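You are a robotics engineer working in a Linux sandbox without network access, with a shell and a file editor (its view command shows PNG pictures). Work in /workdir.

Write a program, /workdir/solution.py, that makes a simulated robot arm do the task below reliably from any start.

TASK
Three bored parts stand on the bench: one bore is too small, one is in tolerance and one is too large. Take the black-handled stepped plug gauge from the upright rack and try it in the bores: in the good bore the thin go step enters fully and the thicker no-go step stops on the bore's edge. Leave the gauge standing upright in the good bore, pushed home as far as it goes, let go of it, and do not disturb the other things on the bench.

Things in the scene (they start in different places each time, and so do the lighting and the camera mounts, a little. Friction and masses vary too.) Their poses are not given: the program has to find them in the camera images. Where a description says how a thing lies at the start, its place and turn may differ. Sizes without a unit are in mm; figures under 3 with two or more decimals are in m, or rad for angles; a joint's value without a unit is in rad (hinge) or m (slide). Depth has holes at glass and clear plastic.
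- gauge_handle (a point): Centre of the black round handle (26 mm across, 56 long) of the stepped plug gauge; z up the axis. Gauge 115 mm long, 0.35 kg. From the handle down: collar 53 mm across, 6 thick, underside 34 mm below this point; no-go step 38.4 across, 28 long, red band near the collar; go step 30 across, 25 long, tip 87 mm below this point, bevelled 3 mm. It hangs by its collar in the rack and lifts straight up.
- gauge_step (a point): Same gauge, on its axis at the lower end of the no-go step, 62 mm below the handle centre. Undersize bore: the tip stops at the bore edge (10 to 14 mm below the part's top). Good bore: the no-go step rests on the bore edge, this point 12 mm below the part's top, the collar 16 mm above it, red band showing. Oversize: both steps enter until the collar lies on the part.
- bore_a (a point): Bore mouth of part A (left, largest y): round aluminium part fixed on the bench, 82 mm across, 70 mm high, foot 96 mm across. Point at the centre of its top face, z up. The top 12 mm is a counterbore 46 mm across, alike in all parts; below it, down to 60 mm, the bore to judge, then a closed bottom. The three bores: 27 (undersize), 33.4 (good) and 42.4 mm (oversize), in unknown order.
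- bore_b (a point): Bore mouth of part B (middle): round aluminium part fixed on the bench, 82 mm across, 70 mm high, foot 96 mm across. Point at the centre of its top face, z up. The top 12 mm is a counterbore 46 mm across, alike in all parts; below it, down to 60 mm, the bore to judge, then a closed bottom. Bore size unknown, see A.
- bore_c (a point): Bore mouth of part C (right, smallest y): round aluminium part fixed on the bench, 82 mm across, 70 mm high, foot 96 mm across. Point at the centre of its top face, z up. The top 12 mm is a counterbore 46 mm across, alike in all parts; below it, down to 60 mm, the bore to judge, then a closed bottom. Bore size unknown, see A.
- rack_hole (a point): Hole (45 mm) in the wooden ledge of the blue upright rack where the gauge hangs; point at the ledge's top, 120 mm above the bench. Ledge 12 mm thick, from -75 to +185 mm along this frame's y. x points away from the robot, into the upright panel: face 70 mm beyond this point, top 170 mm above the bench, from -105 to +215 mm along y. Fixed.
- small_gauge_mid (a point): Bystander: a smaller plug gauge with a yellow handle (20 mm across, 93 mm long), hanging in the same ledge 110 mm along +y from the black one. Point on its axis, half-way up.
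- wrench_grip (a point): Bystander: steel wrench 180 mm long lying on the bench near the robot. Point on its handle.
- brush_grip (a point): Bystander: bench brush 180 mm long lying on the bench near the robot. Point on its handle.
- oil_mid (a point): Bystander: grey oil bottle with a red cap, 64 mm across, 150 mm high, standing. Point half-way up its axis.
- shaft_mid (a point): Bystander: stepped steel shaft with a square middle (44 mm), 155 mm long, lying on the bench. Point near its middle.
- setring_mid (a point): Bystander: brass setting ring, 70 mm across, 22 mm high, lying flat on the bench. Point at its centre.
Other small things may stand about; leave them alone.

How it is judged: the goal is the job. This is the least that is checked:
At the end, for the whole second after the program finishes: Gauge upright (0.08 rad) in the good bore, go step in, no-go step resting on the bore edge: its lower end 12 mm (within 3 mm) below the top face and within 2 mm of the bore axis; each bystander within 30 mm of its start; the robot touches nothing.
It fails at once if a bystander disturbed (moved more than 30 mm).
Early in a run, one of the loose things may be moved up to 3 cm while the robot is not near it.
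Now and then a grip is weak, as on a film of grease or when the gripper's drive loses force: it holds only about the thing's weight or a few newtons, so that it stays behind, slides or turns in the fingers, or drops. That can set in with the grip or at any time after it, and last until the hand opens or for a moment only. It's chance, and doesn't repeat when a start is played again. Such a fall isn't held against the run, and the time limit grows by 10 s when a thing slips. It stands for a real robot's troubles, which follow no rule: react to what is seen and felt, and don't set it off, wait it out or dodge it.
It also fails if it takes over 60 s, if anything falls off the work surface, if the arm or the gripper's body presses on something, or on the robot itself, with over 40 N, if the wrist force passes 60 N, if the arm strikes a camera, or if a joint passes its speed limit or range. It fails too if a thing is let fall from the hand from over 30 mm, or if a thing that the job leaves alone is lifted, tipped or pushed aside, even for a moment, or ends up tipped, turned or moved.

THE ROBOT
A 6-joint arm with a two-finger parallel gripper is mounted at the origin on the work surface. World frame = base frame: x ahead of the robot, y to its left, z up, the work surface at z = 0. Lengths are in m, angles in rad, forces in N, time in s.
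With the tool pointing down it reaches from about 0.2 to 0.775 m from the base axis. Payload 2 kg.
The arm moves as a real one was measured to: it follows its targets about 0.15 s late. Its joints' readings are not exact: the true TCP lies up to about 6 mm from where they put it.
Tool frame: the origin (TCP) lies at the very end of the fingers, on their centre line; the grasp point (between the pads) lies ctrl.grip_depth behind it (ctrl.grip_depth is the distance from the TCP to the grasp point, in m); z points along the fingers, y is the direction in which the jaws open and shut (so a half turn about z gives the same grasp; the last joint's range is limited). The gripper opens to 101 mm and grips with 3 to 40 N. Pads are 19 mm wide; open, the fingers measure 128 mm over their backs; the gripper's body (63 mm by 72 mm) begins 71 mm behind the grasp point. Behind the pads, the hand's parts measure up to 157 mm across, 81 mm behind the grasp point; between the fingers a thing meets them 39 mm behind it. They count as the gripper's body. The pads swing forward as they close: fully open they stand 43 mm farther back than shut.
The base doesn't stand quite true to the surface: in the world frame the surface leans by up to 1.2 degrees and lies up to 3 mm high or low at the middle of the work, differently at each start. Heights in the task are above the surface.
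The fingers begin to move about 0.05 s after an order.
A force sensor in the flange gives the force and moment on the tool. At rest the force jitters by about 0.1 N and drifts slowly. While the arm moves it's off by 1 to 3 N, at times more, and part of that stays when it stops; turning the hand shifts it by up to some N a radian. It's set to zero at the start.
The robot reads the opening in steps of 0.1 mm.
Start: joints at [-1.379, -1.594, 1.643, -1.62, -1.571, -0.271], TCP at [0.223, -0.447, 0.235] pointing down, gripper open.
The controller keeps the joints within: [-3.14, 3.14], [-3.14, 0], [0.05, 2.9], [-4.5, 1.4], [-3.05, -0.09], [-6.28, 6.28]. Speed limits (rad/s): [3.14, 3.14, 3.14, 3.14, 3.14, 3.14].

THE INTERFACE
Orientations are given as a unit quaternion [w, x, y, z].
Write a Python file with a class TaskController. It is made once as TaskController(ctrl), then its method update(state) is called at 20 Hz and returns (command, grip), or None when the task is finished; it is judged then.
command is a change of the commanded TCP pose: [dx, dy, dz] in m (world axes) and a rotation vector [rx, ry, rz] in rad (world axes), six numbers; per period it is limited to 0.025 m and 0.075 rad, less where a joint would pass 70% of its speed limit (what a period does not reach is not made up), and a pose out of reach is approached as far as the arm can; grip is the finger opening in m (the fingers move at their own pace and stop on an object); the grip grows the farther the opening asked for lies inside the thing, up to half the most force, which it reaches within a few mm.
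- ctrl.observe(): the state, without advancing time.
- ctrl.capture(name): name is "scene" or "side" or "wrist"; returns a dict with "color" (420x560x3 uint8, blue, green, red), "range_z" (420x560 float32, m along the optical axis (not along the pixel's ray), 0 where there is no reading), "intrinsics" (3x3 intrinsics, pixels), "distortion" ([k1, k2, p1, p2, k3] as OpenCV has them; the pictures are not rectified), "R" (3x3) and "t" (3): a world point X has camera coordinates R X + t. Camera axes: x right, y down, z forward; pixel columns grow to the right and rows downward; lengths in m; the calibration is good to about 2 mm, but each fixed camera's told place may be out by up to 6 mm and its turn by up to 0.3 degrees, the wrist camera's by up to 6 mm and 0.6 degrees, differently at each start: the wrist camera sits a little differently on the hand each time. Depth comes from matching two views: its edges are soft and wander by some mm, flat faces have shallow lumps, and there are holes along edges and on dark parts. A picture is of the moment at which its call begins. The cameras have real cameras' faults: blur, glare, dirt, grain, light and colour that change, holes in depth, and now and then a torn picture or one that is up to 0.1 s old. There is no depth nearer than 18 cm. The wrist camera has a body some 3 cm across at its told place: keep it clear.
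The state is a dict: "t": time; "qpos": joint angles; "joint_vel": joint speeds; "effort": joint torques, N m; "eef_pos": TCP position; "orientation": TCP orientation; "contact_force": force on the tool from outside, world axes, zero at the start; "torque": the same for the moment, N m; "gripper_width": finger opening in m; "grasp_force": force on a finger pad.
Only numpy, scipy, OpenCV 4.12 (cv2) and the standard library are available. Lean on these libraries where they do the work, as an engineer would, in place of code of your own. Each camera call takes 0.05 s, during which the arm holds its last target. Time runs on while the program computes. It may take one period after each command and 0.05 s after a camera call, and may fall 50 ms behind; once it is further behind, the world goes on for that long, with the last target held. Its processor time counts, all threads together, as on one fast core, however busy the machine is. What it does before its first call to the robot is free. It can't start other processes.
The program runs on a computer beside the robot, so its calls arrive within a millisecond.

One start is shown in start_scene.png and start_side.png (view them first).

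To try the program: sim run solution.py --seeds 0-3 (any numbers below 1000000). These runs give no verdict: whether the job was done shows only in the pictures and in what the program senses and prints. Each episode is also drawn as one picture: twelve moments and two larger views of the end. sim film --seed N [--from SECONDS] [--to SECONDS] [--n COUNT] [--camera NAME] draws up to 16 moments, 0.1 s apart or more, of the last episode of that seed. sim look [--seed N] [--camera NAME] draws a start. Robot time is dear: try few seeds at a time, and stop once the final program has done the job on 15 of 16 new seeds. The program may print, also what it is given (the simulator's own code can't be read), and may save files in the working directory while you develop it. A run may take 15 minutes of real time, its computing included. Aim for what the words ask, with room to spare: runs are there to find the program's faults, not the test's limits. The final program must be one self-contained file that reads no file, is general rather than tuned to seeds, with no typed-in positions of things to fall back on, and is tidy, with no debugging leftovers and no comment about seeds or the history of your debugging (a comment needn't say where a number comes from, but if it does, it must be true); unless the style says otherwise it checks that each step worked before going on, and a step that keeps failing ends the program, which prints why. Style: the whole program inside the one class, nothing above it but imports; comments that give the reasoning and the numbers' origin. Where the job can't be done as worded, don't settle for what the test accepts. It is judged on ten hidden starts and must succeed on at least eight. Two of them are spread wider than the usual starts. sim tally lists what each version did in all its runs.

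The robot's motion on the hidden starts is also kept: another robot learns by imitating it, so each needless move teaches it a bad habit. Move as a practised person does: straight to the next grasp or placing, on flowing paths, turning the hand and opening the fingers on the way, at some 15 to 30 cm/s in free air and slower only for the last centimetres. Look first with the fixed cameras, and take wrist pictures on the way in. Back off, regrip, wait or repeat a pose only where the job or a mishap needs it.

View /workdir/start_scene.png

View /workdir/start_side.png

```bash
cd /workdir; ls -la; sim --help; sim run --help; sim look --help; sim film --help; python3 -c "import cv2,scipy,numpy;print(cv2.__version__,scipy.__version__,numpy.__version__)"; nproc
```

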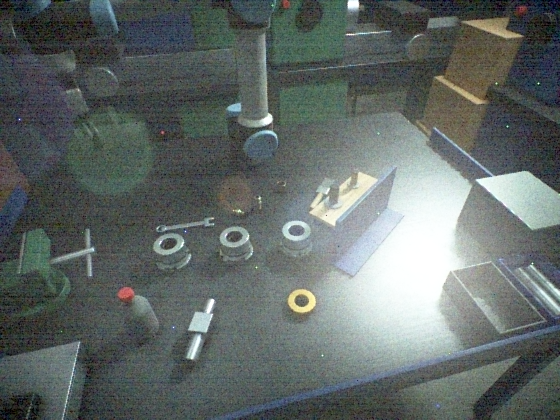

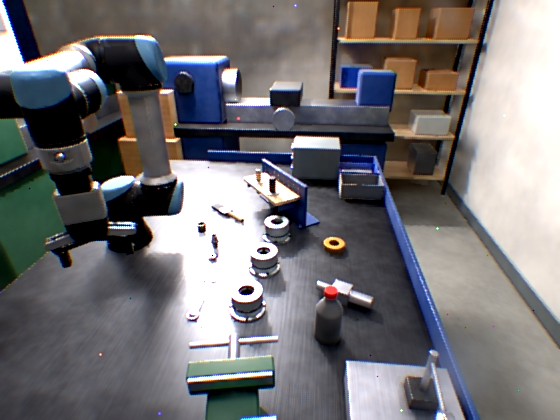

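```text
total 772
drwxr-xr-x  3 agent agent   4096 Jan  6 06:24 .
drwxr-xr-x 23 root  root    4096 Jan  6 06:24 ..
drwxr-xr-x  2 agent agent   4096 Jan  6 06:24 pics
-rw-r--r--  1 agent agent 473795 Jan  1  1970 start_scene.png
-rw-r--r--  1 agent agent 299765 Jan  1  1970 start_side.png
usage: sim [-h] {run,look,film,tally} ...

positional arguments:
  {run,look,film,tally}

options:
  -h, --help            show this help message and exit
usage: sim run [-h] [--seeds SEEDS] [--film] program

positional arguments:
  program

options:
  -h, --help     show this help message and exit
  --seeds SEEDS
  --film
usage: sim look [-h] [--seed SEED] [--camera CAMERA]

options:
  -h, --help       show this help message and exit
  --seed SEED
  --camera CAMERA
usage: sim film [-h] [--seed SEED] [--from START] [--to STOP] [--n N]
                [--camera CAMERA]

options:
  -h, --help       show this help message and exit
  --seed SEED
  --from START
  --to STOP
  --n N
  --camera CAMERA
4.12.0 1.16.1 2.3.5
4
```

```bash
cd /workdir; mkdir -p data; cat > cap0.py <<'E'
import numpy as np, pickle, glob
class TaskController:
    def __init__(s, ctrl):
        s.c=ctrl
    def update(s, st):
        d={'st':st,'gd':s.c.grip_depth}
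        for n in ['scene','side','wrist']:
            d[n]=[s.c.capture(n) for _ in range(3)]
        k=len(glob.glob('data/s*.pkl'))
        import os,time
        pickle.dump(d,open('data/s%d_%d.pkl'%(time.time()*1000%1e8,os.getpid()),'wb'))
        print(st, s.c.grip_depth, [a for a in dir(s.c) if a[0]!='_'])
        for n in ['scene','side','wrist']:
            print(n,{k:np.round(v,4).tolist() for k,v in d[n][0].items() if k not in('color','range_z')})
        return None
E
sim run cap0.py --seeds 0-3; ls data pics
```

```text
seed 0: ran (1.75 s)
  peaks (forces smoothed over 0.04 s; joint_speed as a share of its limit): {'wrist_N': 0.03, 'joint_speed': 0.0}
  printed:
    {'t': 0.0, 'qpos': array([-1.379316, -1.593912,  1.643436, -1.620288, -1.5708  , -0.271344]), 'joint_vel': array([ 6.18413886e-04,  5.23844733e-05, -1.43587400e-03, -9.13773219e-04,
           -1.09247615e-03, -4.59652699e-04]), 'effort': array([-2.01287089e-01, -2.09055932e+01, -2.25323974e+01, -2.41527125e+00,
           -3.09070770e-03,  2.67978045e-03]), 'eef_pos': array([ 0.22322043, -0.44738021,  0.23498075]), 'orientation': array([-1.06306123e-05,  8.50434324e-01, -5.26081230e-01, -1.23133508e-05]), 'contact_force': array([0., 0., 0.]), 'torque': array([-8.07300976e-05, -1.13589826e-03,  6.87116673e-04]), 'grasp_force': 0.0, 'gripper_width': 0.10075} 0.015 ['PlanningError', 'capture', 'grip_depth', 'observe']
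    scene {'intrinsics': [[337.6888, 0.0, 285.2575], [0.0, 337.2162, 217.6462], [0.0, 0.0, 1.0]], 'distortion': [0.0, 0.0, 0.0, 0.0, 0.0], 'R': [[0.2306, 0.9729, 0.0156], [0.6933, -0.153, -0.7043], [-0.6828, 0.1733, -0.7098]], 't': [-0.1647, -0.2721, 1.3585]}
    side {'intrinsics': [[343.7175, 0.0, 281.565], [0.0, 343.1925, 212.7812], [0.0, 0.0, 1.0]], 'distortion': [-0.0536, 0.0599, 0.0004, 0.0013, -0.0205], 'R': [[0.9935, 0.1135, 0.0095], [0.0595, -0.446, -0.8931], [-0.0972, 0.8878, -0.4498]], 't': [-0.5318, 0.088, 1.2148]}
    wrist {'intrinsics': [[376.88, 0.0, 279.5], [0.0, 377.7083, 209.5], [0.0, 0.0, 1.0]], 'distortion': [-0.0602, 0.06, 0.0, 0.0, 0.0], 'R': [[-0.8948, -0.4466, -0.0003], [-0.4108, 0.8228, 0.3928], [-0.1751, 0.3516, -0.9196]], 't': [0.013, 0.3816, 0.6064]}
seed 1: ran (1.75 s)
  peaks (forces smoothed over 0.04 s; joint_speed as a share of its limit): {'wrist_N': 0.03, 'joint_speed': 0.0}
  printed:
    {'t': 0.0, 'qpos': array([-1.379292, -1.593888,  1.6434  , -1.620312, -1.570788, -0.271284]), 'joint_vel': array([-0.00057363,  0.00034525, -0.00020226, -0.0008797 ,  0.00223767,
            0.00105772]), 'effort': array([ 3.32673263e-01, -2.12821585e+01, -2.25019819e+01, -2.39886135e+00,
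            3.54310576e-02,  6.23238667e-03]), 'eef_pos': array([ 0.22323937, -0.44739612,  0.23498929]), 'orientation': array([-1.47479026e-06,  8.50424854e-01, -5.26096538e-01,  4.30487873e-06]), 'contact_force': array([0., 0., 0.]), 'torque': array([0.01316571, 0.00877663, 0.00496098]), 'grasp_force': 0.0, 'gripper_width': 0.10075} 0.015 ['PlanningError', 'capture', 'grip_depth', 'observe']
    scene {'intrinsics': [[337.6888, 0.0, 285.2575], [0.0, 337.2162, 217.6462], [0.0, 0.0, 1.0]], 'distortion': [0.0, 0.0, 0.0, 0.0, 0.0], 'R': [[0.271, 0.9626, 0.0021], [0.6527, -0.1822, -0.7354], [-0.7074, 0.2007, -0.6777]], 't': [-0.1944, -0.2529, 1.3444]}
    side {'intrinsics': [[343.7175, 0.0, 281.565], [0.0, 343.1925, 212.7812], [0.0, 0.0, 1.0]], 'distortion': [-0.0536, 0.0599, 0.0004, 0.0013, -0.0205], 'R': [[0.9944, 0.0972, -0.0418], [0.0093, -0.4735, -0.8807], [-0.1054, 0.8754, -0.4717]], 't': [-0.5274, 0.1152, 1.2138]}
    wrist {'intrinsics': [[376.88, 0.0, 279.5], [0.0, 377.7083, 209.5], [0.0, 0.0, 1.0]], 'distortion': [-0.0602, 0.06, 0.0, 0.0, 0.0], 'R': [[-0.8948, -0.4466, -0.0003], [-0.4108, 0.8228, 0.3928], [-0.1751, 0.3516, -0.9196]], 't': [0.013, 0.3816, 0.6064]}
seed 2: ran (1.75 s)
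  peaks (forces smoothed over 0.04 s; joint_speed as a share of its limit): {'wrist_N': 0.03, 'joint_speed': 0.0}
  printed:
    {'t': 0.0, 'qpos': array([-1.379268, -1.593888,  1.643412, -1.6203  , -1.570812, -0.271272]), 'joint_vel': array([-4.08056959e-04, -5.28721972e-04,  1.08252315e-03,  8.17054302e-05,
            1.08533707e-03, -1.11449696e-03]), 'effort': array([-3.25337668e-01, -2.08387407e+01, -2.25365652e+01, -2.41894343e+00,
           -1.02296412e-02, -4.88945957e-03]), 'eef_pos': array([ 0.22324068, -0.4473842 ,  0.23498219]), 'orientation': array([-2.15133599e-06,  8.50428011e-01, -5.26091435e-01, -1.26522228e-05]), 'contact_force': array([0., 0., 0.]), 'torque': array([-0.00020211,  0.00191269,  0.00144235]), 'grasp_force': 0.0, 'gripper_width': 0.10075} 0.015 ['PlanningError', 'capture', 'grip_depth', 'observe']
    scene {'intrinsics': [[337.6888, 0.0, 285.2575], [0.0, 337.2162, 217.6462], [0.0, 0.0, 1.0]], 'distortion': [0.0, 0.0, 0.0, 0.0, 0.0], 'R': [[0.22, 0.9755, -0.0013], [0.6901, -0.1565, -0.7066], [-0.6895, 0.1545, -0.7076]], 't': [-0.1468, -0.2886, 1.3622]}
    side {'intrinsics': [[343.7175, 0.0, 281.565], [0.0, 343.1925, 212.7812], [0.0, 0.0, 1.0]], 'distortion': [-0.0536, 0.0599, 0.0004, 0.0013, -0.0205], 'R': [[0.9943, 0.1056, 0.0176], [0.0664, -0.4795, -0.875], [-0.084, 0.8712, -0.4838]], 't': [-0.5407, 0.0745, 1.2117]}
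    wrist {'intrinsics': [[376.88, 0.0, 279.5], [0.0, 377.7083, 209.5], [0.0, 0.0, 1.0]], 'distortion': [-0.0602, 0.06, 0.0, 0.0, 0.0], 'R': [[-0.8948, -0.4466, -0.0003], [-0.4108, 0.8228, 0.3928], [-0.1751, 0.3516, -0.9196]], 't': [0.013, 0.3816, 0.6064]}
seed 3: ran (1.75 s)
  peaks (forces smoothed over 0.04 s; joint_speed as a share of its limit): {'wrist_N': 0.04, 'joint_speed': 0.0}
  printed:
    {'t': 0.0, 'qpos': array([-1.379292, -1.593888,  1.6434  , -1.6203  , -1.570764, -0.271296]), 'joint_vel': array([-0.00086367,  0.00078799,  0.00018394,  0.00026453,  0.00044547,
           -0.00077046]), 'effort': array([-4.61340784e-01, -2.13127720e+01, -2.25041901e+01, -2.39166387e+00,
           -3.19454884e-02, -9.42307049e-04]), 'eef_pos': array([ 0.22324647, -0.44739067,  0.23498809]), 'orientation': array([-1.40233397e-05,  8.50428011e-01, -5.26091436e-01,  9.05180866e-06]), 'contact_force': array([0., 0., 0.]), 'torque': array([-0.01036463,  0.00162339,  0.00790122]), 'grasp_force': 0.0, 'gripper_width': 0.10075} 0.015 ['PlanningError', 'capture', 'grip_depth', 'observe']
    scene {'intrinsics': [[337.6888, 0.0, 285.2575], [0.0, 337.2162, 217.6462], [0.0, 0.0, 1.0]], 'distortion': [0.0, 0.0, 0.0, 0.0, 0.0], 'R': [[0.2332, 0.9724, 0.0046], [0.7008, -0.1648, -0.6941], [-0.6742, 0.1651, -0.7199]], 't': [-0.155, -0.2959, 1.3554]}
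    side {'intrinsics': [[343.7175, 0.0, 281.565], [0.0, 343.1925, 212.7812], [0.0, 0.0, 1.0]], 'distortion': [-0.0536, 0.0599, 0.0004, 0.0013, -0.0205], 'R': [[0.9936, 0.1092, 0.0287], [0.0758, -0.4566, -0.8864], [-0.0837, 0.8829, -0.462]], 't': [-0.5182, 0.0807, 1.1836]}
    wrist {'intrinsics': [[376.88, 0.0, 279.5], [0.0, 377.7083, 209.5], [0.0, 0.0, 1.0]], 'distortion': [-0.0602, 0.06, 0.0, 0.0, 0.0], 'R': [[-0.8948, -0.4466, -0.0003], [-0.4108, 0.8228, 0.3928], [-0.1751, 0.3516, -0.9196]], 't': [0.013, 0.3816, 0.6064]}
4 run
data:
s16703892_883.pkl
s16704100_880.pkl
s16704107_884.pkl
s16704423_882.pkl

pics:
```

```bash
cd /workdir; cat > v0.py <<'E'
import pickle,glob,cv2,numpy as np
fs=sorted(glob.glob('data/s*.pkl'))
for n in ['scene','side']:
  rows=[]
  for f in fs:
    d=pickle.load(open(f,'rb'))
    c=d[n][0]
    # height map
    K=c['intrinsics'];z=c['range_z']
    u,v=np.meshgrid(np.arange(560),np.arange(420))
    p=cv2.undistortPoints(np.stack([u,v],-1).reshape(-1,1,2).astype(np.float32),K,np.array(c['distortion'])).reshape(420,560,2)
    X=(np.dstack([p*z[...,None],z])-c['t'])@c['R']
    h=cv2.applyColorMap(np.clip((X[...,2]+.02)/.22*255,0,255).astype(np.uint8),cv2.COLORMAP_TURBO);h[z==0]=0
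    rows.append(np.hstack([c['color'],h]))
  cv2.imwrite('pics/%s.png'%n,np.vstack(rows))
E
python3 v0.py
```

View /workdir/pics/scene.png

View /workdir/pics/side.png

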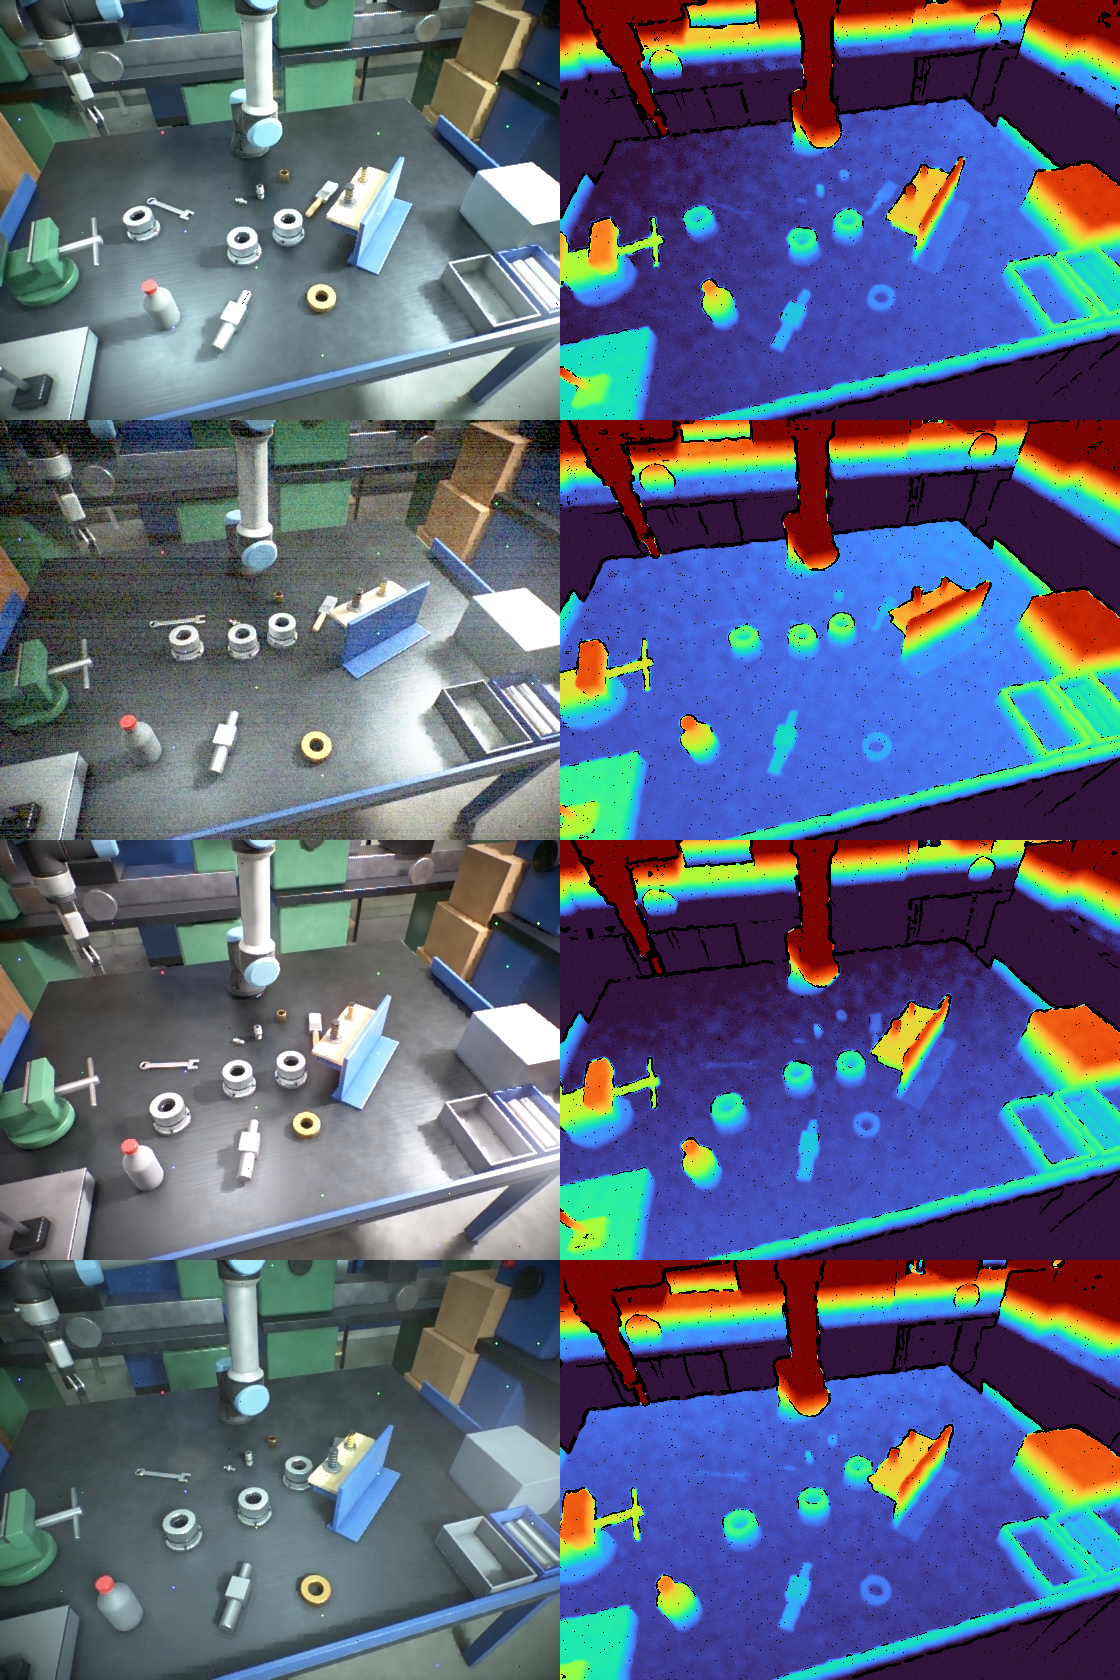

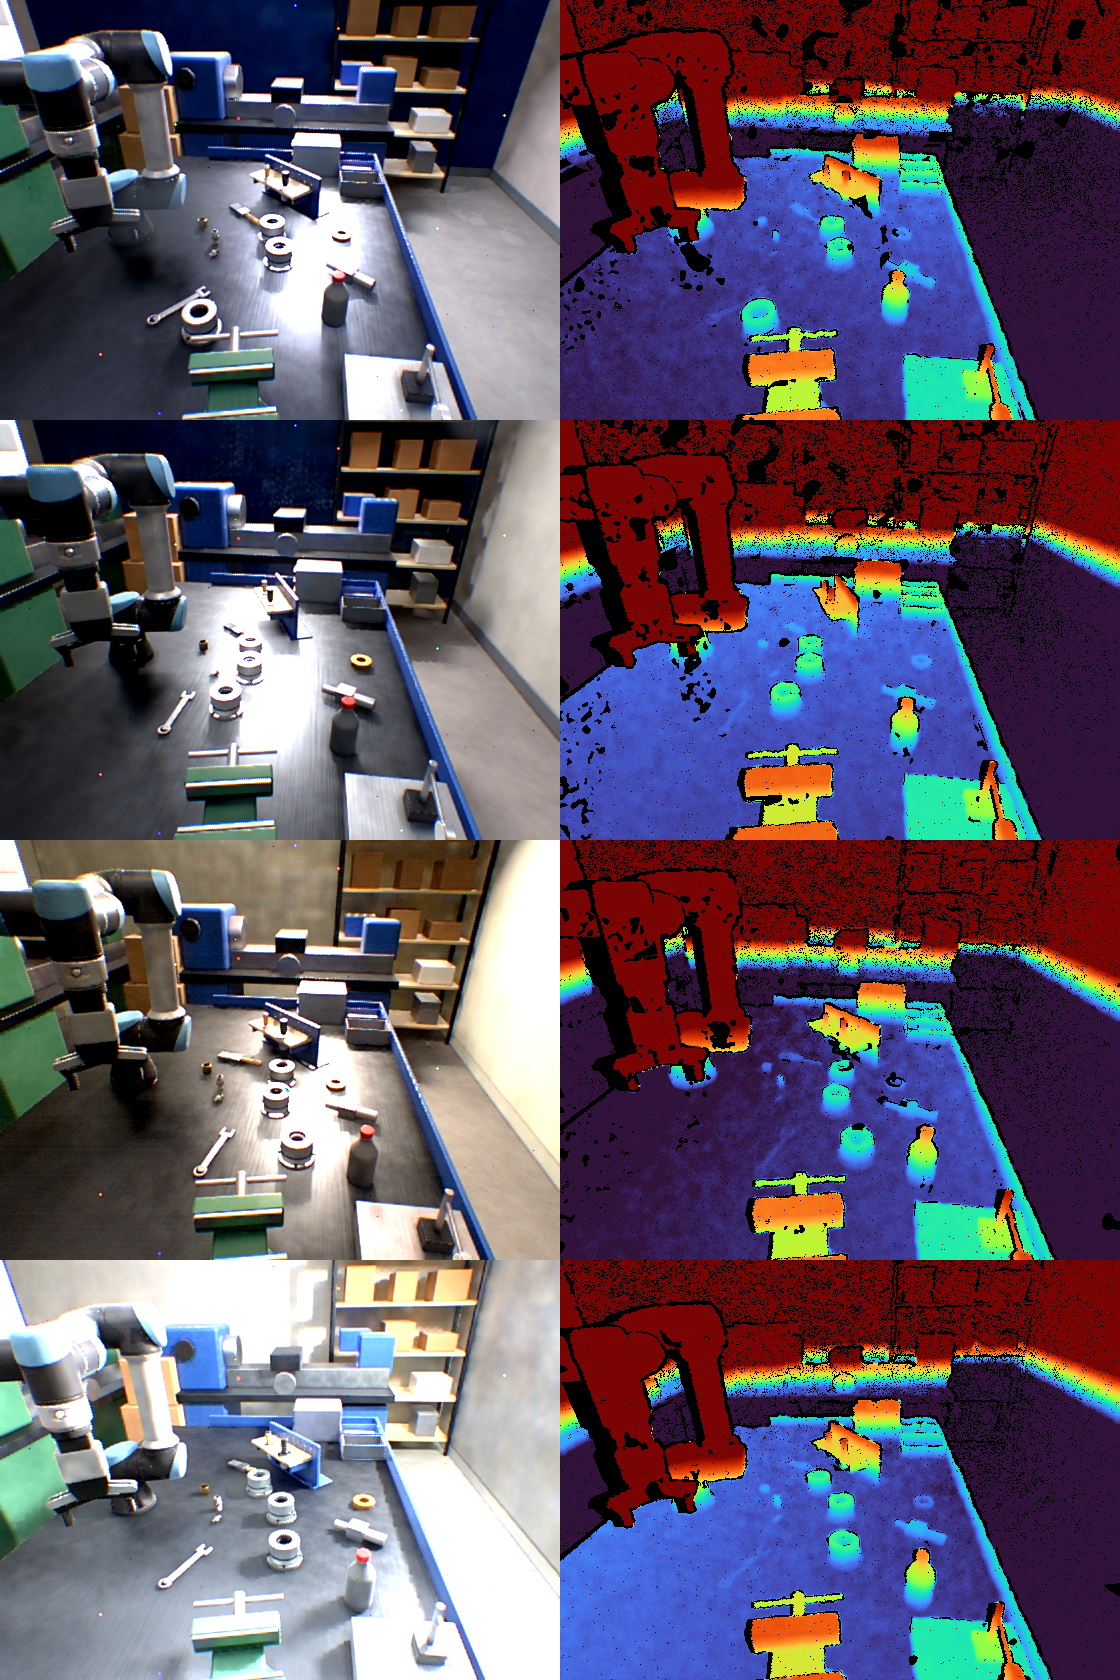

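```bash
cd /workdir; cat > v1.py <<'E'
import pickle,glob,cv2,numpy as np
from scipy.spatial.transform import Rotation as Ro
fs=sorted(glob.glob('data/s*.pkl'))
def cloud(c):
    K=c['intrinsics'];z=c['range_z']
    u,v=np.meshgrid(np.arange(560),np.arange(420))
    p=cv2.undistortPoints(np.stack([u,v],-1).reshape(-1,1,2).astype(np.float32),K,np.array(c['distortion'])).reshape(420,560,2)
    X=(np.dstack([p*z[...,None],z])-c['t'])@c['R']
    return X[z>0]
rows=[]
for f in fs:
  d=pickle.load(open(f,'rb'));r=[]
  for n in ['scene','side']:
    X=cloud(d[n][0])
    m=(X[:,0]>.25)&(X[:,0]<.75)&(abs(X[:,1])<.4)&(abs(X[:,2])<.03)
    P=X[m]
    for th in [.03,.01,.005,.004]:
        A=np.c_[P[:,:2],np.ones(len(P))]
        w=np.linalg.lstsq(A,P[:,2],rcond=None)[0] if th==.03 else np.linalg.lstsq(A[k],P[k,2],rcond=None)[0]
        k=abs(A@w-P[:,2])<th
    print(n,w,(A@w-P[:,2])[k].std(),-d[n][0]['R'].T@d[n][0]['t'])
    h=X[:,2]-X[:,:2]@w[:2]-w[2]
    im=np.zeros((400,750,3),np.uint8)
    o=np.argsort(h);X=X[o];h=h[o]
    col=cv2.applyColorMap(np.clip(h/.2*255,0,255).astype(np.uint8)[:,None],cv2.COLORMAP_TURBO)[:,0]
    i=((X[:,0]-.2)/.0015).astype(int);j=((X[:,1]+.55)/.0015).astype(int)
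    k=(i>0)&(i<399)&(j>0)&(j<749)&(h<.25)
    for a in(0,1):
      for b in (0,1): im[i[k]+a,j[k]+b]=col[k]
    r.append(im)
  rows.append(np.hstack(r))
cv2.imwrite('pics/top.png',np.vstack(rows))
c=d['wrist'][0];st=d['st']
Rt=Ro.from_quat(st['orientation'],scalar_first=True).as_matrix()
print(Rt,Rt.T@(-c['R'].T@c['t']-st['eef_pos']),Rt.T@c['R'].T)
cv2.imwrite('pics/w.png',np.vstack([np.hstack([pickle.load(open(f,'rb'))['wrist'][0]['color'] for f in fs[i:i+2]]) for i in(0,2)]))
E
python3 v1.py
```

View /workdir/pics/top.png

View /workdir/pics/w.png

```text
scene [ 0.00390305  0.01999339 -0.00492716] 0.0017311441145469433 [ 1.17060853 -0.1125042   0.75982627]
side [ 0.00781114  0.01671439 -0.00648044] 0.0018658425783666876 [ 0.63444616 -0.96278252  0.66084163]
scene [-0.00562867  0.01498773  0.01300941] 0.001701171353725423 [ 1.15425506 -0.11675455  0.77517827]
side [-0.00358857  0.01363241  0.00513044] 0.0018051091713724506 [ 0.6411669  -0.9788553   0.63005327]
scene [ 0.02079568  0.00495515 -0.01730064] 0.001728003763919479 [ 1.15730505 -0.12180775  0.77099354]
side [ 0.02170146  0.00169538 -0.02156567] 0.001817997544239722 [ 0.60786876 -0.95158476  0.63323122]
scene [-0.01690527  0.00275462  0.00760291] 0.0016833302025007274 [ 1.16886626 -0.12872869  0.72550198]
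side [-0.02073391  0.00094     0.00819704] 0.0018732903875082962 [ 0.6513288  -0.95673328  0.65206578]
[[ 4.46444865e-01 -8.94811143e-01  8.87371585e-06]
 [-8.94811143e-01 -4.46444865e-01 -2.02116701e-06]
 [ 5.77018764e-06 -7.03796019e-06 -1.00000000e+00]] [ 0.08911246 -0.01290875 -0.17278743] [[ 1.21932256e-04 -9.19627513e-01 -3.92791577e-01]
 [ 9.99999939e-01  2.40843309e-04 -2.53452186e-04]
 [ 3.27682827e-04 -3.92791523e-01  9.19627486e-01]]
```

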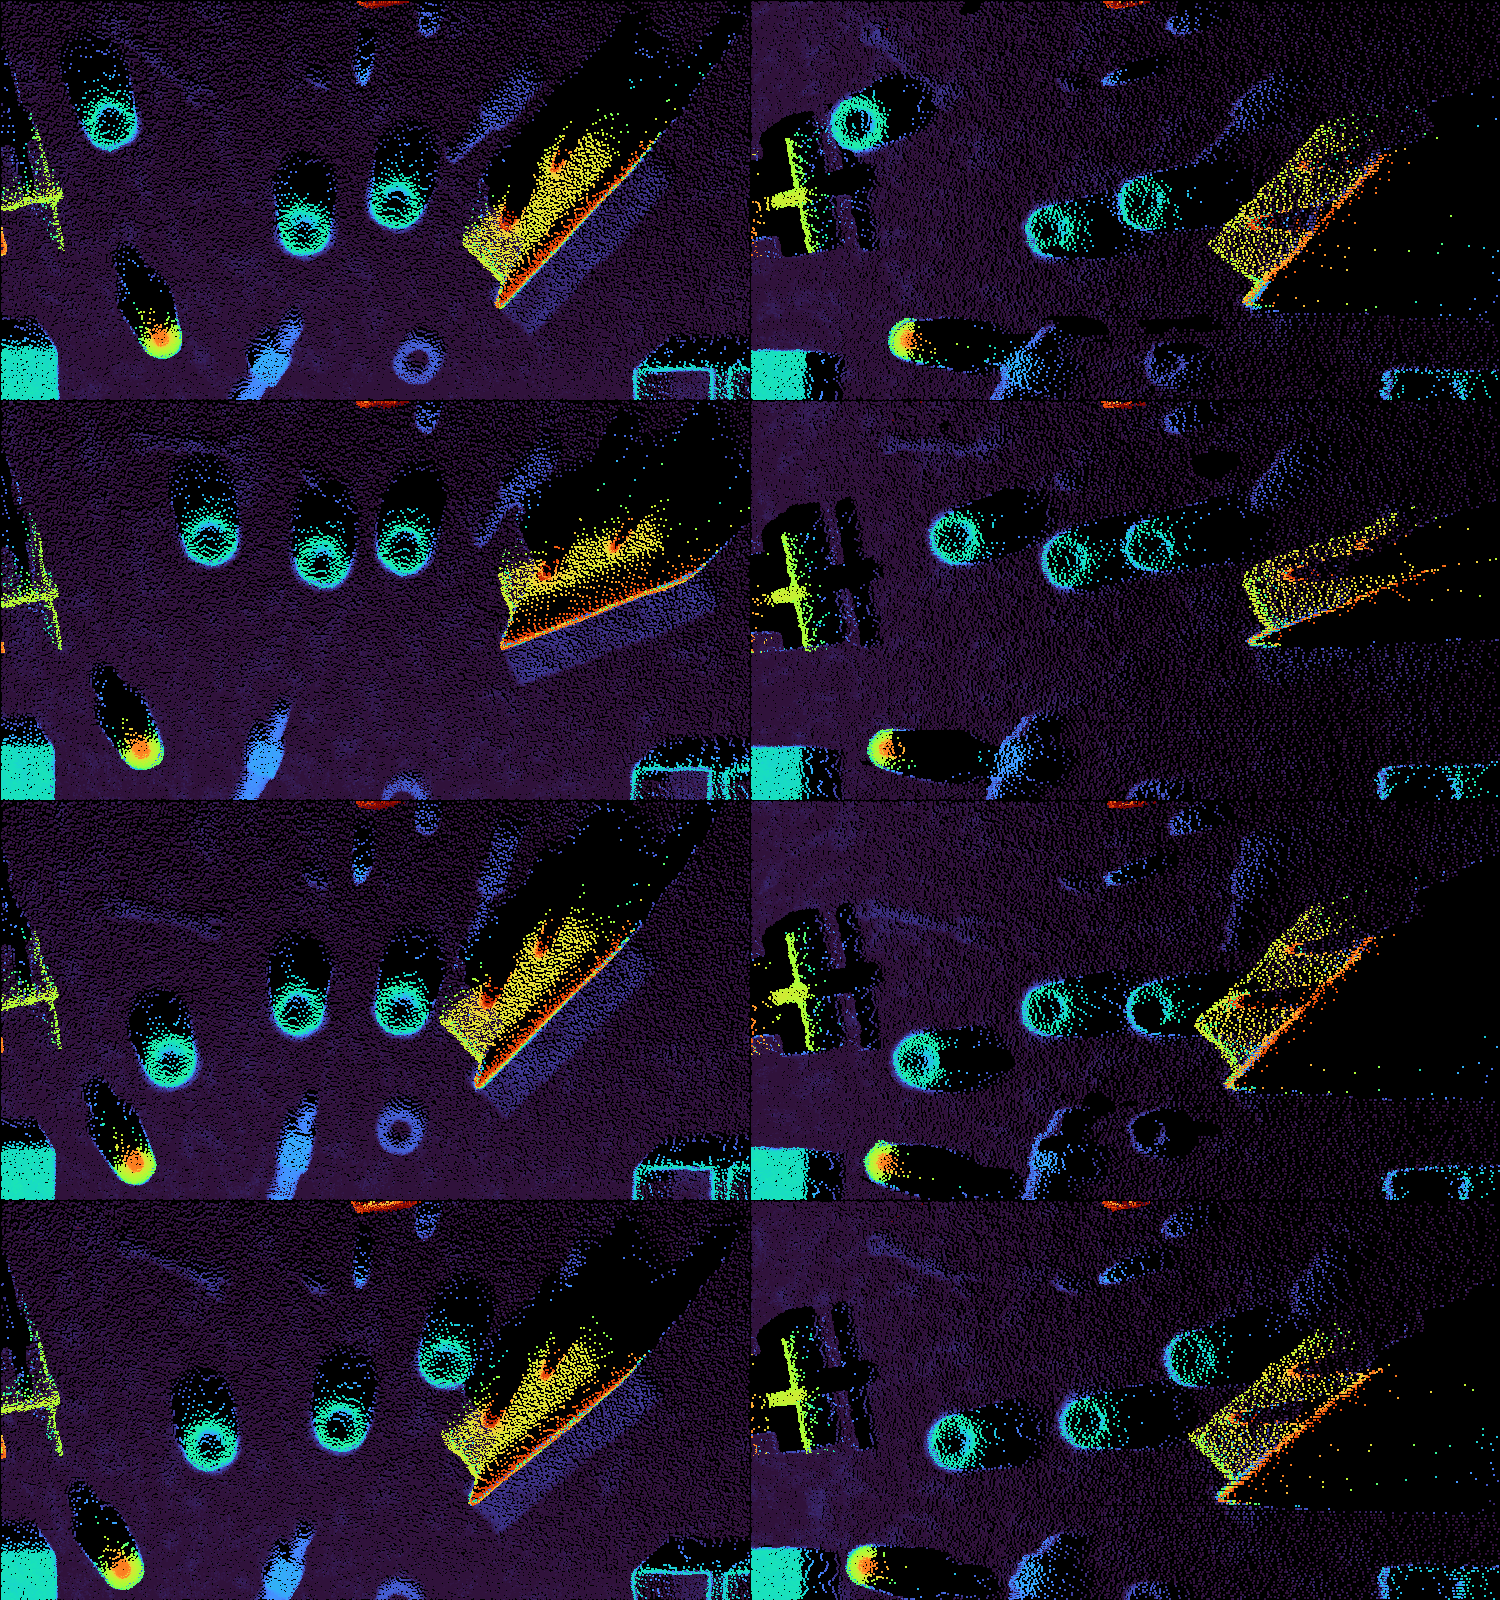

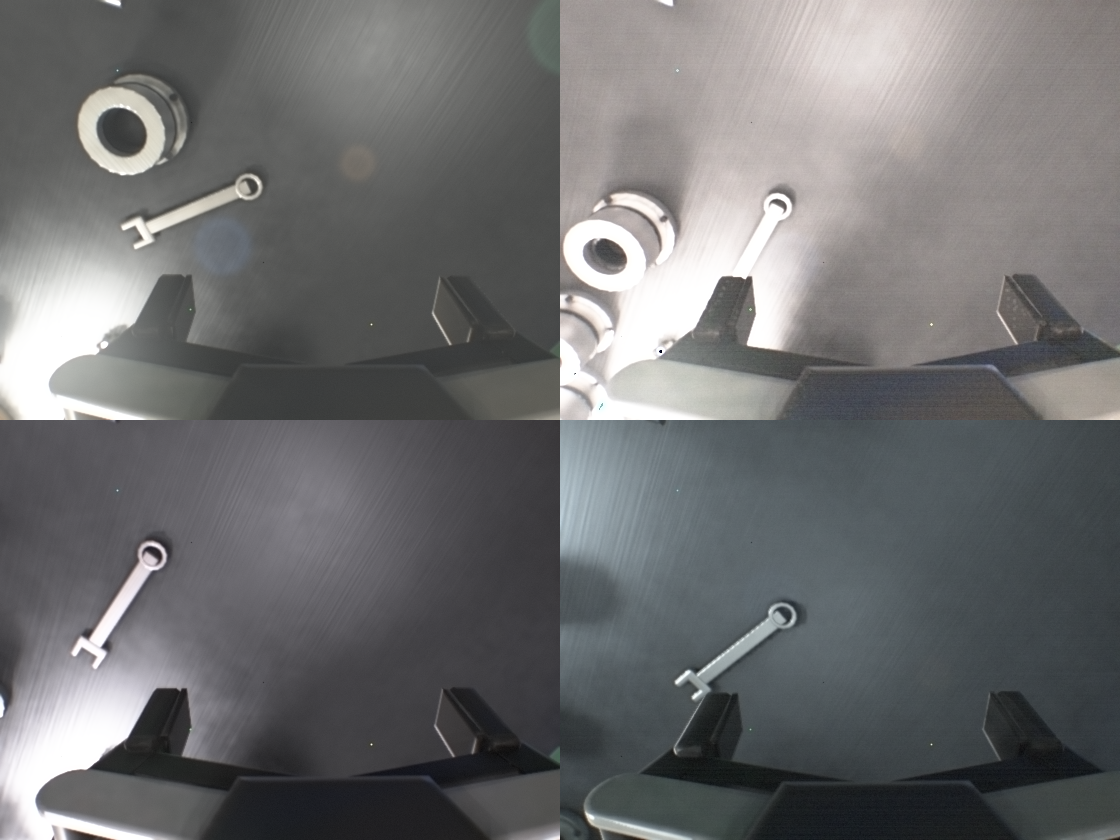

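```bash
cd /workdir; cat > coarse.py <<'E'
import cv2,numpy as np
class Coarse:
    CELL=0.004
    ORIGIN=np.array([0.0,-0.70]); SHAPE=(225,350)
    def __init__(self): self.rays={}
    def cloud(self,name,pic):
        if name not in self.rays:
            uv=np.mgrid[0:420,0:560][::-1].reshape(2,-1).T.astype(np.float32)
            xy=cv2.undistortPoints(uv[:,None],pic['intrinsics'],np.asarray(pic['distortion'],float))[:,0]
            self.rays[name]=np.c_[xy,np.ones(len(xy),np.float32)]
        z=pic['range_z'].ravel(); ok=z>0
        return (self.rays[name][ok]*z[ok,None]-pic['t'].astype(np.float32))@pic['R'].astype(np.float32)
    def fit_bench(self,P):
        r=np.hypot(P[:,0],P[:,1])
        P=P[(P[:,0]>0.15)&(r<0.8)&(abs(P[:,1])<0.5)&(abs(P[:,2])<0.03)][::5].astype(float)
        A=np.c_[P[:,:2],np.ones(len(P))]; keep=np.ones(len(P),bool)
        for tol in (0.012,0.006,0.004,0.004,0.004):
            w=np.linalg.lstsq(A[keep],P[keep,2],rcond=None)[0]
            keep=abs(A@w-P[:,2])<tol
        return w
    def height_map(self,P,plane):
        h=P[:,2]-P[:,:2]@plane[:2]-plane[2]
        ij=np.floor((P[:,:2]-self.ORIGIN)/self.CELL).astype(int)
        ok=(ij>=0).all(1)&(ij<self.SHAPE).all(1)&(h<0.21)&(h>-0.02)
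        top=np.full(self.SHAPE,-1.0,np.float32)
        np.maximum.at(top,(ij[ok,0],ij[ok,1]),h[ok].astype(np.float32))
        return top
    def grid(self,n):
        return np.mgrid[-n:n+1,-n:n+1]*self.CELL
    def level(self,tops,lo,hi):
        # +1 seen at this height, -1 seen at another, 0 unseen
        top=np.max(tops,0)
        return ((top>lo)&(top<hi)).astype(np.float32)
    def find_parts(self,tops):
        at=self.level(tops,0.058,0.082)
        r=np.hypot(*self.grid(18))
        ring=((r>0.022)&(r<0.040)).astype(np.float32); moat=((r>0.052)&(r<0.068)).astype(np.float32)
        score=cv2.filter2D(at,-1,ring/ring.sum()-1.5*moat/moat.sum(),borderType=cv2.BORDER_CONSTANT)
        out=[]
        for _ in range(5):
            _,s,_,(j,i)=cv2.minMaxLoc(score)
            out.append((s,self.ORIGIN+(np.array([i,j])+.5)*self.CELL))
            cv2.circle(score,(j,i),20,-1,-1)
        return out
    def find_rack(self,tops):
        ledge=self.level(tops,0.108,0.135); tall=self.level(tops,0.150,0.195); low=self.level(tops,-0.02,0.09)
        gx,gy=self.grid(60)
        best=(-9,)
        def f(m): m=m.astype(np.float32); return m/m.sum()
        for yaw in np.radians(np.arange(-30,91,3)):
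            x=gx*np.cos(yaw)+gy*np.sin(yaw); y=-gx*np.sin(yaw)+gy*np.cos(yaw)
            L=f((x>-.035)&(x<.06)&(y>-.075)&(y<.185))
            Pn=f((x>.068)&(x<.082)&(y>-.105)&(y<.215))
            G=f((np.hypot(x,y)<.013)|(np.hypot(x,y-.11)<.010))
            s=cv2.filter2D(ledge-low,-1,L)+cv2.filter2D(tall-low,-1,Pn+.5*G)
            _,m,_,(j,i)=cv2.minMaxLoc(s)
            if m>best[0]: best=(m,self.ORIGIN+(np.array([i,j])+.5)*self.CELL,yaw)
        return best
if __name__=='__main__':
    import pickle,glob,time
    rows=[]
    for f in sorted(glob.glob('data/s*.pkl')):
        d=pickle.load(open(f,'rb'));C=Coarse();t=time.process_time();tops=[]
        for n in('scene','side'):
            P=C.cloud(n,d[n][0]);w=C.fit_bench(P);tops.append(C.height_map(P,w))
        t1=time.process_time();p=C.find_parts(tops);t2=time.process_time();r=C.find_rack(tops)
        print(t1-t,t2-t1,time.process_time()-t2,[(round(s,2),x.round(3)) for s,x in p],r)
        top=np.max(tops,0)
        im=cv2.applyColorMap(np.clip(top/.2*255,0,255).astype(np.uint8),cv2.COLORMAP_TURBO);im[top<-.5]=0
        im=cv2.resize(im,None,fx=2,fy=2,interpolation=0)
        px=lambda x:tuple(((x-C.ORIGIN)/C.CELL*2).astype(int)[::-1].tolist())
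        for s,x in p[:3]:cv2.circle(im,px(x),20,(255,255,255))
        c,s=np.cos(r[2]),np.sin(r[2]);R=np.array([[c,-s],[s,c]])
        cv2.circle(im,px(r[1]),6,(255,255,255));cv2.line(im,px(r[1]+R@[.075,-.105]),px(r[1]+R@[.075,.215]),(255,255,255))
        rows.append(im)
    cv2.imwrite('pics/top.png',np.vstack([np.hstack(rows[:2]),np.hstack(rows[2:4])]))
E
python3 coarse.py
```

View /workdir/pics/top.png

```text
0.324744891 0.02950536600000009 0.5365247059999999 [(0.96, array([ 0.382, -0.386])), (0.92, array([ 0.546, -0.098])), (0.9, array([0.506, 0.042])), (0.33, array([0.854, 0.546])), (0.3, array([ 0.758, -0.502]))] (1.77931809425354, array([0.53, 0.21]), np.float64(0.8377580409572782))
0.2717498760000001 0.01698080599999985 0.5633346070000003 [(0.95, array([ 0.406, -0.238])), (0.91, array([ 0.442, -0.074])), (0.87, array([0.422, 0.054])), (0.34, array([ 0.75 , -0.578])), (0.32, array([0.858, 0.538]))] (1.542585849761963, array([0.462, 0.266]), np.float64(0.3665191429188092))
0.2631528850000002 0.01652164499999964 0.5568440400000001 [(0.99, array([ 0.59 , -0.294])), (0.92, array([ 0.514, -0.102])), (0.87, array([0.51, 0.05])), (0.41, array([ 0.754, -0.59 ])), (0.31, array([0.85 , 0.546]))] (1.8106093406677246, array([0.502, 0.182]), np.float64(0.7853981633974483))
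0.34093711299999985 0.016700975000000007 0.5616079350000001 [(0.99, array([ 0.562, -0.238])), (0.92, array([ 0.538, -0.042])), (0.86, array([0.442, 0.114])), (0.38, array([0.858, 0.538])), (0.32, array([ 0.77 , -0.562]))] (1.7539973258972168, array([0.53 , 0.182]), np.float64(0.6806784082777885))
```

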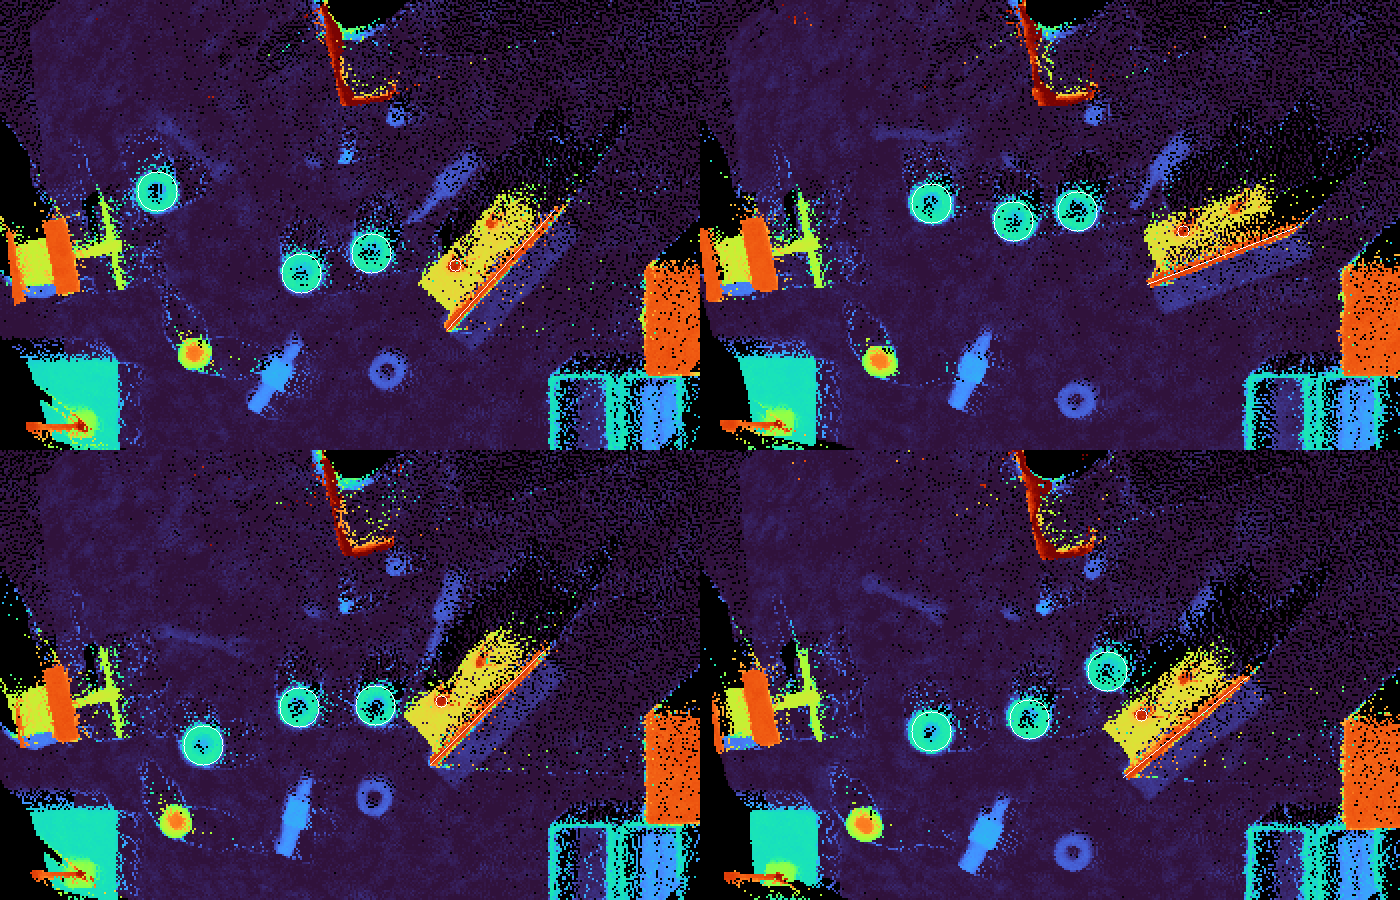

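```bash
cd /workdir; python3 - <<'E'
src=open('coarse.py').read().split("if __name__")[0]
src+='''
import pickle,os,time
from scipy.spatial.transform import Rotation as Ro, Slerp
class TaskController(Coarse):
    def __init__(s,ctrl):
        Coarse.__init__(s); s.c=ctrl; s.job=s.run(); s.grip=.101; s.log=[]; s.pics=[]; s.p=None
    def update(s,st):
        s.st=st
        if s.p is None: s.p=st['eef_pos'].copy(); s.R=Ro.from_quat(st['orientation'],scalar_first=True)
        try: p,R=next(s.job)
        except StopIteration:
            pickle.dump(dict(log=s.log,pics=s.pics,info=s.info),open('data/r%d_%d.pkl'%(time.time()*1000%1e8,os.getpid()),'wb')); return None
        d=p-s.p; d*=min(1,.024/(np.linalg.norm(d)+1e-9)); w=(R*s.R.inv()).as_rotvec(); w*=min(1,.07/(np.linalg.norm(w)+1e-9))
        s.p=s.p+d; s.R=Ro.from_rotvec(w)*s.R; s.log.append((st,s.p.copy(),s.grip))
        return np.r_[d,w],s.grip
    def snap(s,tag):
        st=s.c.observe(); s.pics.append((tag,st,s.c.capture('wrist')))
    def move(s,pts,R,v,tag,every=4):
        from scipy.interpolate import CubicSpline
        P=np.array([s.p]+list(pts)); L=np.r_[0,np.cumsum(np.linalg.norm(np.diff(P,axis=0),axis=1))]
        sp=CubicSpline(L/L[-1],P,bc_type='natural'); T=max(L[-1]/v*1.5,.4); sl=Slerp([0,1],Ro.concatenate([s.R,R])); t=0;k=0
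        while t<T:
            k+=1
            if k%every==0: s.snap(tag); t+=.05
            t+=.05; u=min(t/T,1); u=u*u*(3-2*u)
            yield sp(u),sl(u)
    def wait(s,n):
        for _ in range(n): yield s.p,s.R
    def run(s):
        tops=[];pl=[];fx={}
        for n in('scene','side'):
            fx[n]=s.c.capture(n);P=s.cloud(n,fx[n]);w=s.fit_bench(P);pl.append(w);tops.append(s.height_map(P,w))
        pl=np.mean(pl,0); parts=sorted([x for _,x in s.find_parts(tops)[:3]],key=lambda x:x[1]); _,g,yaw=s.find_rack(tops)
        s.info=dict(plane=pl,parts=parts,g=g,yaw=yaw,fx=fx)
        at=lambda xy,h:np.r_[xy,xy@pl[:2]+pl[2]+h]
        down=lambda a:Ro.from_euler('z',a)*Ro.from_euler('x',np.pi)
        s.grip=.07
        yield from s.move([at(np.mean(parts[:2],0),.24),at(g,.225)],down(yaw),.28,'fly')
        yield from s.wait(6); s.snap('above')
        yield from s.move([at(g,.139)],s.R,.12,'down',3)
        yield from s.wait(6); s.snap('at'); s.grip=.015
        yield from s.wait(20); s.snap('shut')
        yield from s.move([at(g,.225)],s.R,.15,'lift')
        yield from s.wait(8); s.snap('lifted')
        b=parts[1]
        yield from s.move([at(b,.215)],down(np.arctan2(b[1],b[0])),.25,'carry',3)
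        yield from s.move([at(b,.155)],s.R,.1,'lower',3)
        yield from s.wait(8); s.snap('hover')
        f0=s.st['contact_force'].copy()
        while s.st['contact_force'][2]-f0[2]<15 and s.p[2]>at(b,.09)[2]:
            yield s.p-[0,0,.0007],s.R
        yield from s.wait(8); s.snap('in')
'''
open('dev1.py','w').write(src)
E
sim run dev1.py --seeds 4-7; ls data pics
```

```text
seed 4: stopped at 15.92 s: the program stopped with an error, or used up its computing time (15.92 s, 0.42 s of it while the program computed)
  peaks (forces smoothed over 0.04 s; joint_speed as a share of its limit): {'wrist_N': 24.87, 'joint_speed': 0.15}
  printed:
    Traceback (most recent call last):
      File "/workdir/dev1.py", line 68, in update
        try: p,R=next(s.job)
                 ~~~~^^^^^^^
    StopIteration
    
    During handling of the above exception, another exception occurred:
    
    Traceback (most recent call last):
      File "/workdir/dev1.py", line 70, in update
        pickle.dump(dict(log=s.log,pics=s.pics,info=s.info),open('data/r%d_%d.pkl'%(time.time()*1000%1e8,os.getpid()),'wb')); return None
        ~~~~~~~~~~~^^^^^^^^^^^^^^^^^^^^^^^^^^^^^^^^^^^^^^^^^^^^^^^^^^^^^^^^^^^^^^^^^^^^^^^^^^^^^^^^^^^^^^^^^^^^^^^^^^^^^^^^^
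    OSError: [Errno 27] File too large
seed 5: stopped at 17.19 s: the program stopped with an error, or used up its computing time (17.19 s, 0.39 s of it while the program computed)
  peaks (forces smoothed over 0.04 s; joint_speed as a share of its limit): {'wrist_N': 31.86, 'joint_speed': 0.18}
  printed:
    Traceback (most recent call last):
      File "/workdir/dev1.py", line 68, in update
        try: p,R=next(s.job)
                 ~~~~^^^^^^^
    StopIteration
    
    During handling of the above exception, another exception occurred:
    
    Traceback (most recent call last):
      File "/workdir/dev1.py", line 70, in update
        pickle.dump(dict(log=s.log,pics=s.pics,info=s.info),open('data/r%d_%d.pkl'%(time.time()*1000%1e8,os.getpid()),'wb')); return None
        ~~~~~~~~~~~^^^^^^^^^^^^^^^^^^^^^^^^^^^^^^^^^^^^^^^^^^^^^^^^^^^^^^^^^^^^^^^^^^^^^^^^^^^^^^^^^^^^^^^^^^^^^^^^^^^^^^^^^
    OSError: [Errno 27] File too large
seed 6: stopped at 16.14 s: the program stopped with an error, or used up its computing time (16.14 s, 0.39 s of it while the program computed)
  peaks (forces smoothed over 0.04 s; joint_speed as a share of its limit): {'wrist_N': 13.48, 'joint_speed': 0.16}
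  printed:
    Traceback (most recent call last):
      File "/workdir/dev1.py", line 68, in update
        try: p,R=next(s.job)
                 ~~~~^^^^^^^
    StopIteration
    
    During handling of the above exception, another exception occurred:
    
    Traceback (most recent call last):
      File "/workdir/dev1.py", line 70, in update
        pickle.dump(dict(log=s.log,pics=s.pics,info=s.info),open('data/r%d_%d.pkl'%(time.time()*1000%1e8,os.getpid()),'wb')); return None
        ~~~~~~~~~~~^^^^^^^^^^^^^^^^^^^^^^^^^^^^^^^^^^^^^^^^^^^^^^^^^^^^^^^^^^^^^^^^^^^^^^^^^^^^^^^^^^^^^^^^^^^^^^^^^^^^^^^^^
    OSError: [Errno 27] File too large
seed 7: stopped at 16.38 s: the program stopped with an error, or used up its computing time (16.38 s, 0.38 s of it while the program computed)
  peaks (forces smoothed over 0.04 s; joint_speed as a share of its limit): {'wrist_N': 30.67, 'joint_speed': 0.2}
  printed:
    Traceback (most recent call last):
      File "/workdir/dev1.py", line 68, in update
        try: p,R=next(s.job)
                 ~~~~^^^^^^^
    StopIteration
    
    During handling of the above exception, another exception occurred:
    
    Traceback (most recent call last):
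      File "/workdir/dev1.py", line 70, in update
        pickle.dump(dict(log=s.log,pics=s.pics,info=s.info),open('data/r%d_%d.pkl'%(time.time()*1000%1e8,os.getpid()),'wb')); return None
        ~~~~~~~~~~~^^^^^^^^^^^^^^^^^^^^^^^^^^^^^^^^^^^^^^^^^^^^^^^^^^^^^^^^^^^^^^^^^^^^^^^^^^^^^^^^^^^^^^^^^^^^^^^^^^^^^^^^^
    OSError: [Errno 27] File too large
seed 4 drawn, picture: /workdir/pics/film_8_4.png
seed 5 drawn, picture: /workdir/pics/film_8_5.png
seed 6 drawn, picture: /workdir/pics/film_8_6.png
seed 7 drawn, picture: /workdir/pics/film_8_7.png
4 run
data:
r16936614_2833.pkl
r16937161_2831.pkl
r16937186_2830.pkl
r16939056_2834.pkl
s16703892_883.pkl
s16704100_880.pkl
s16704107_884.pkl
s16704423_882.pkl

pics:
film_8_4.png
film_8_5.png
film_8_6.png
film_8_7.png
scene.png
side.png
top.png
w.png
```

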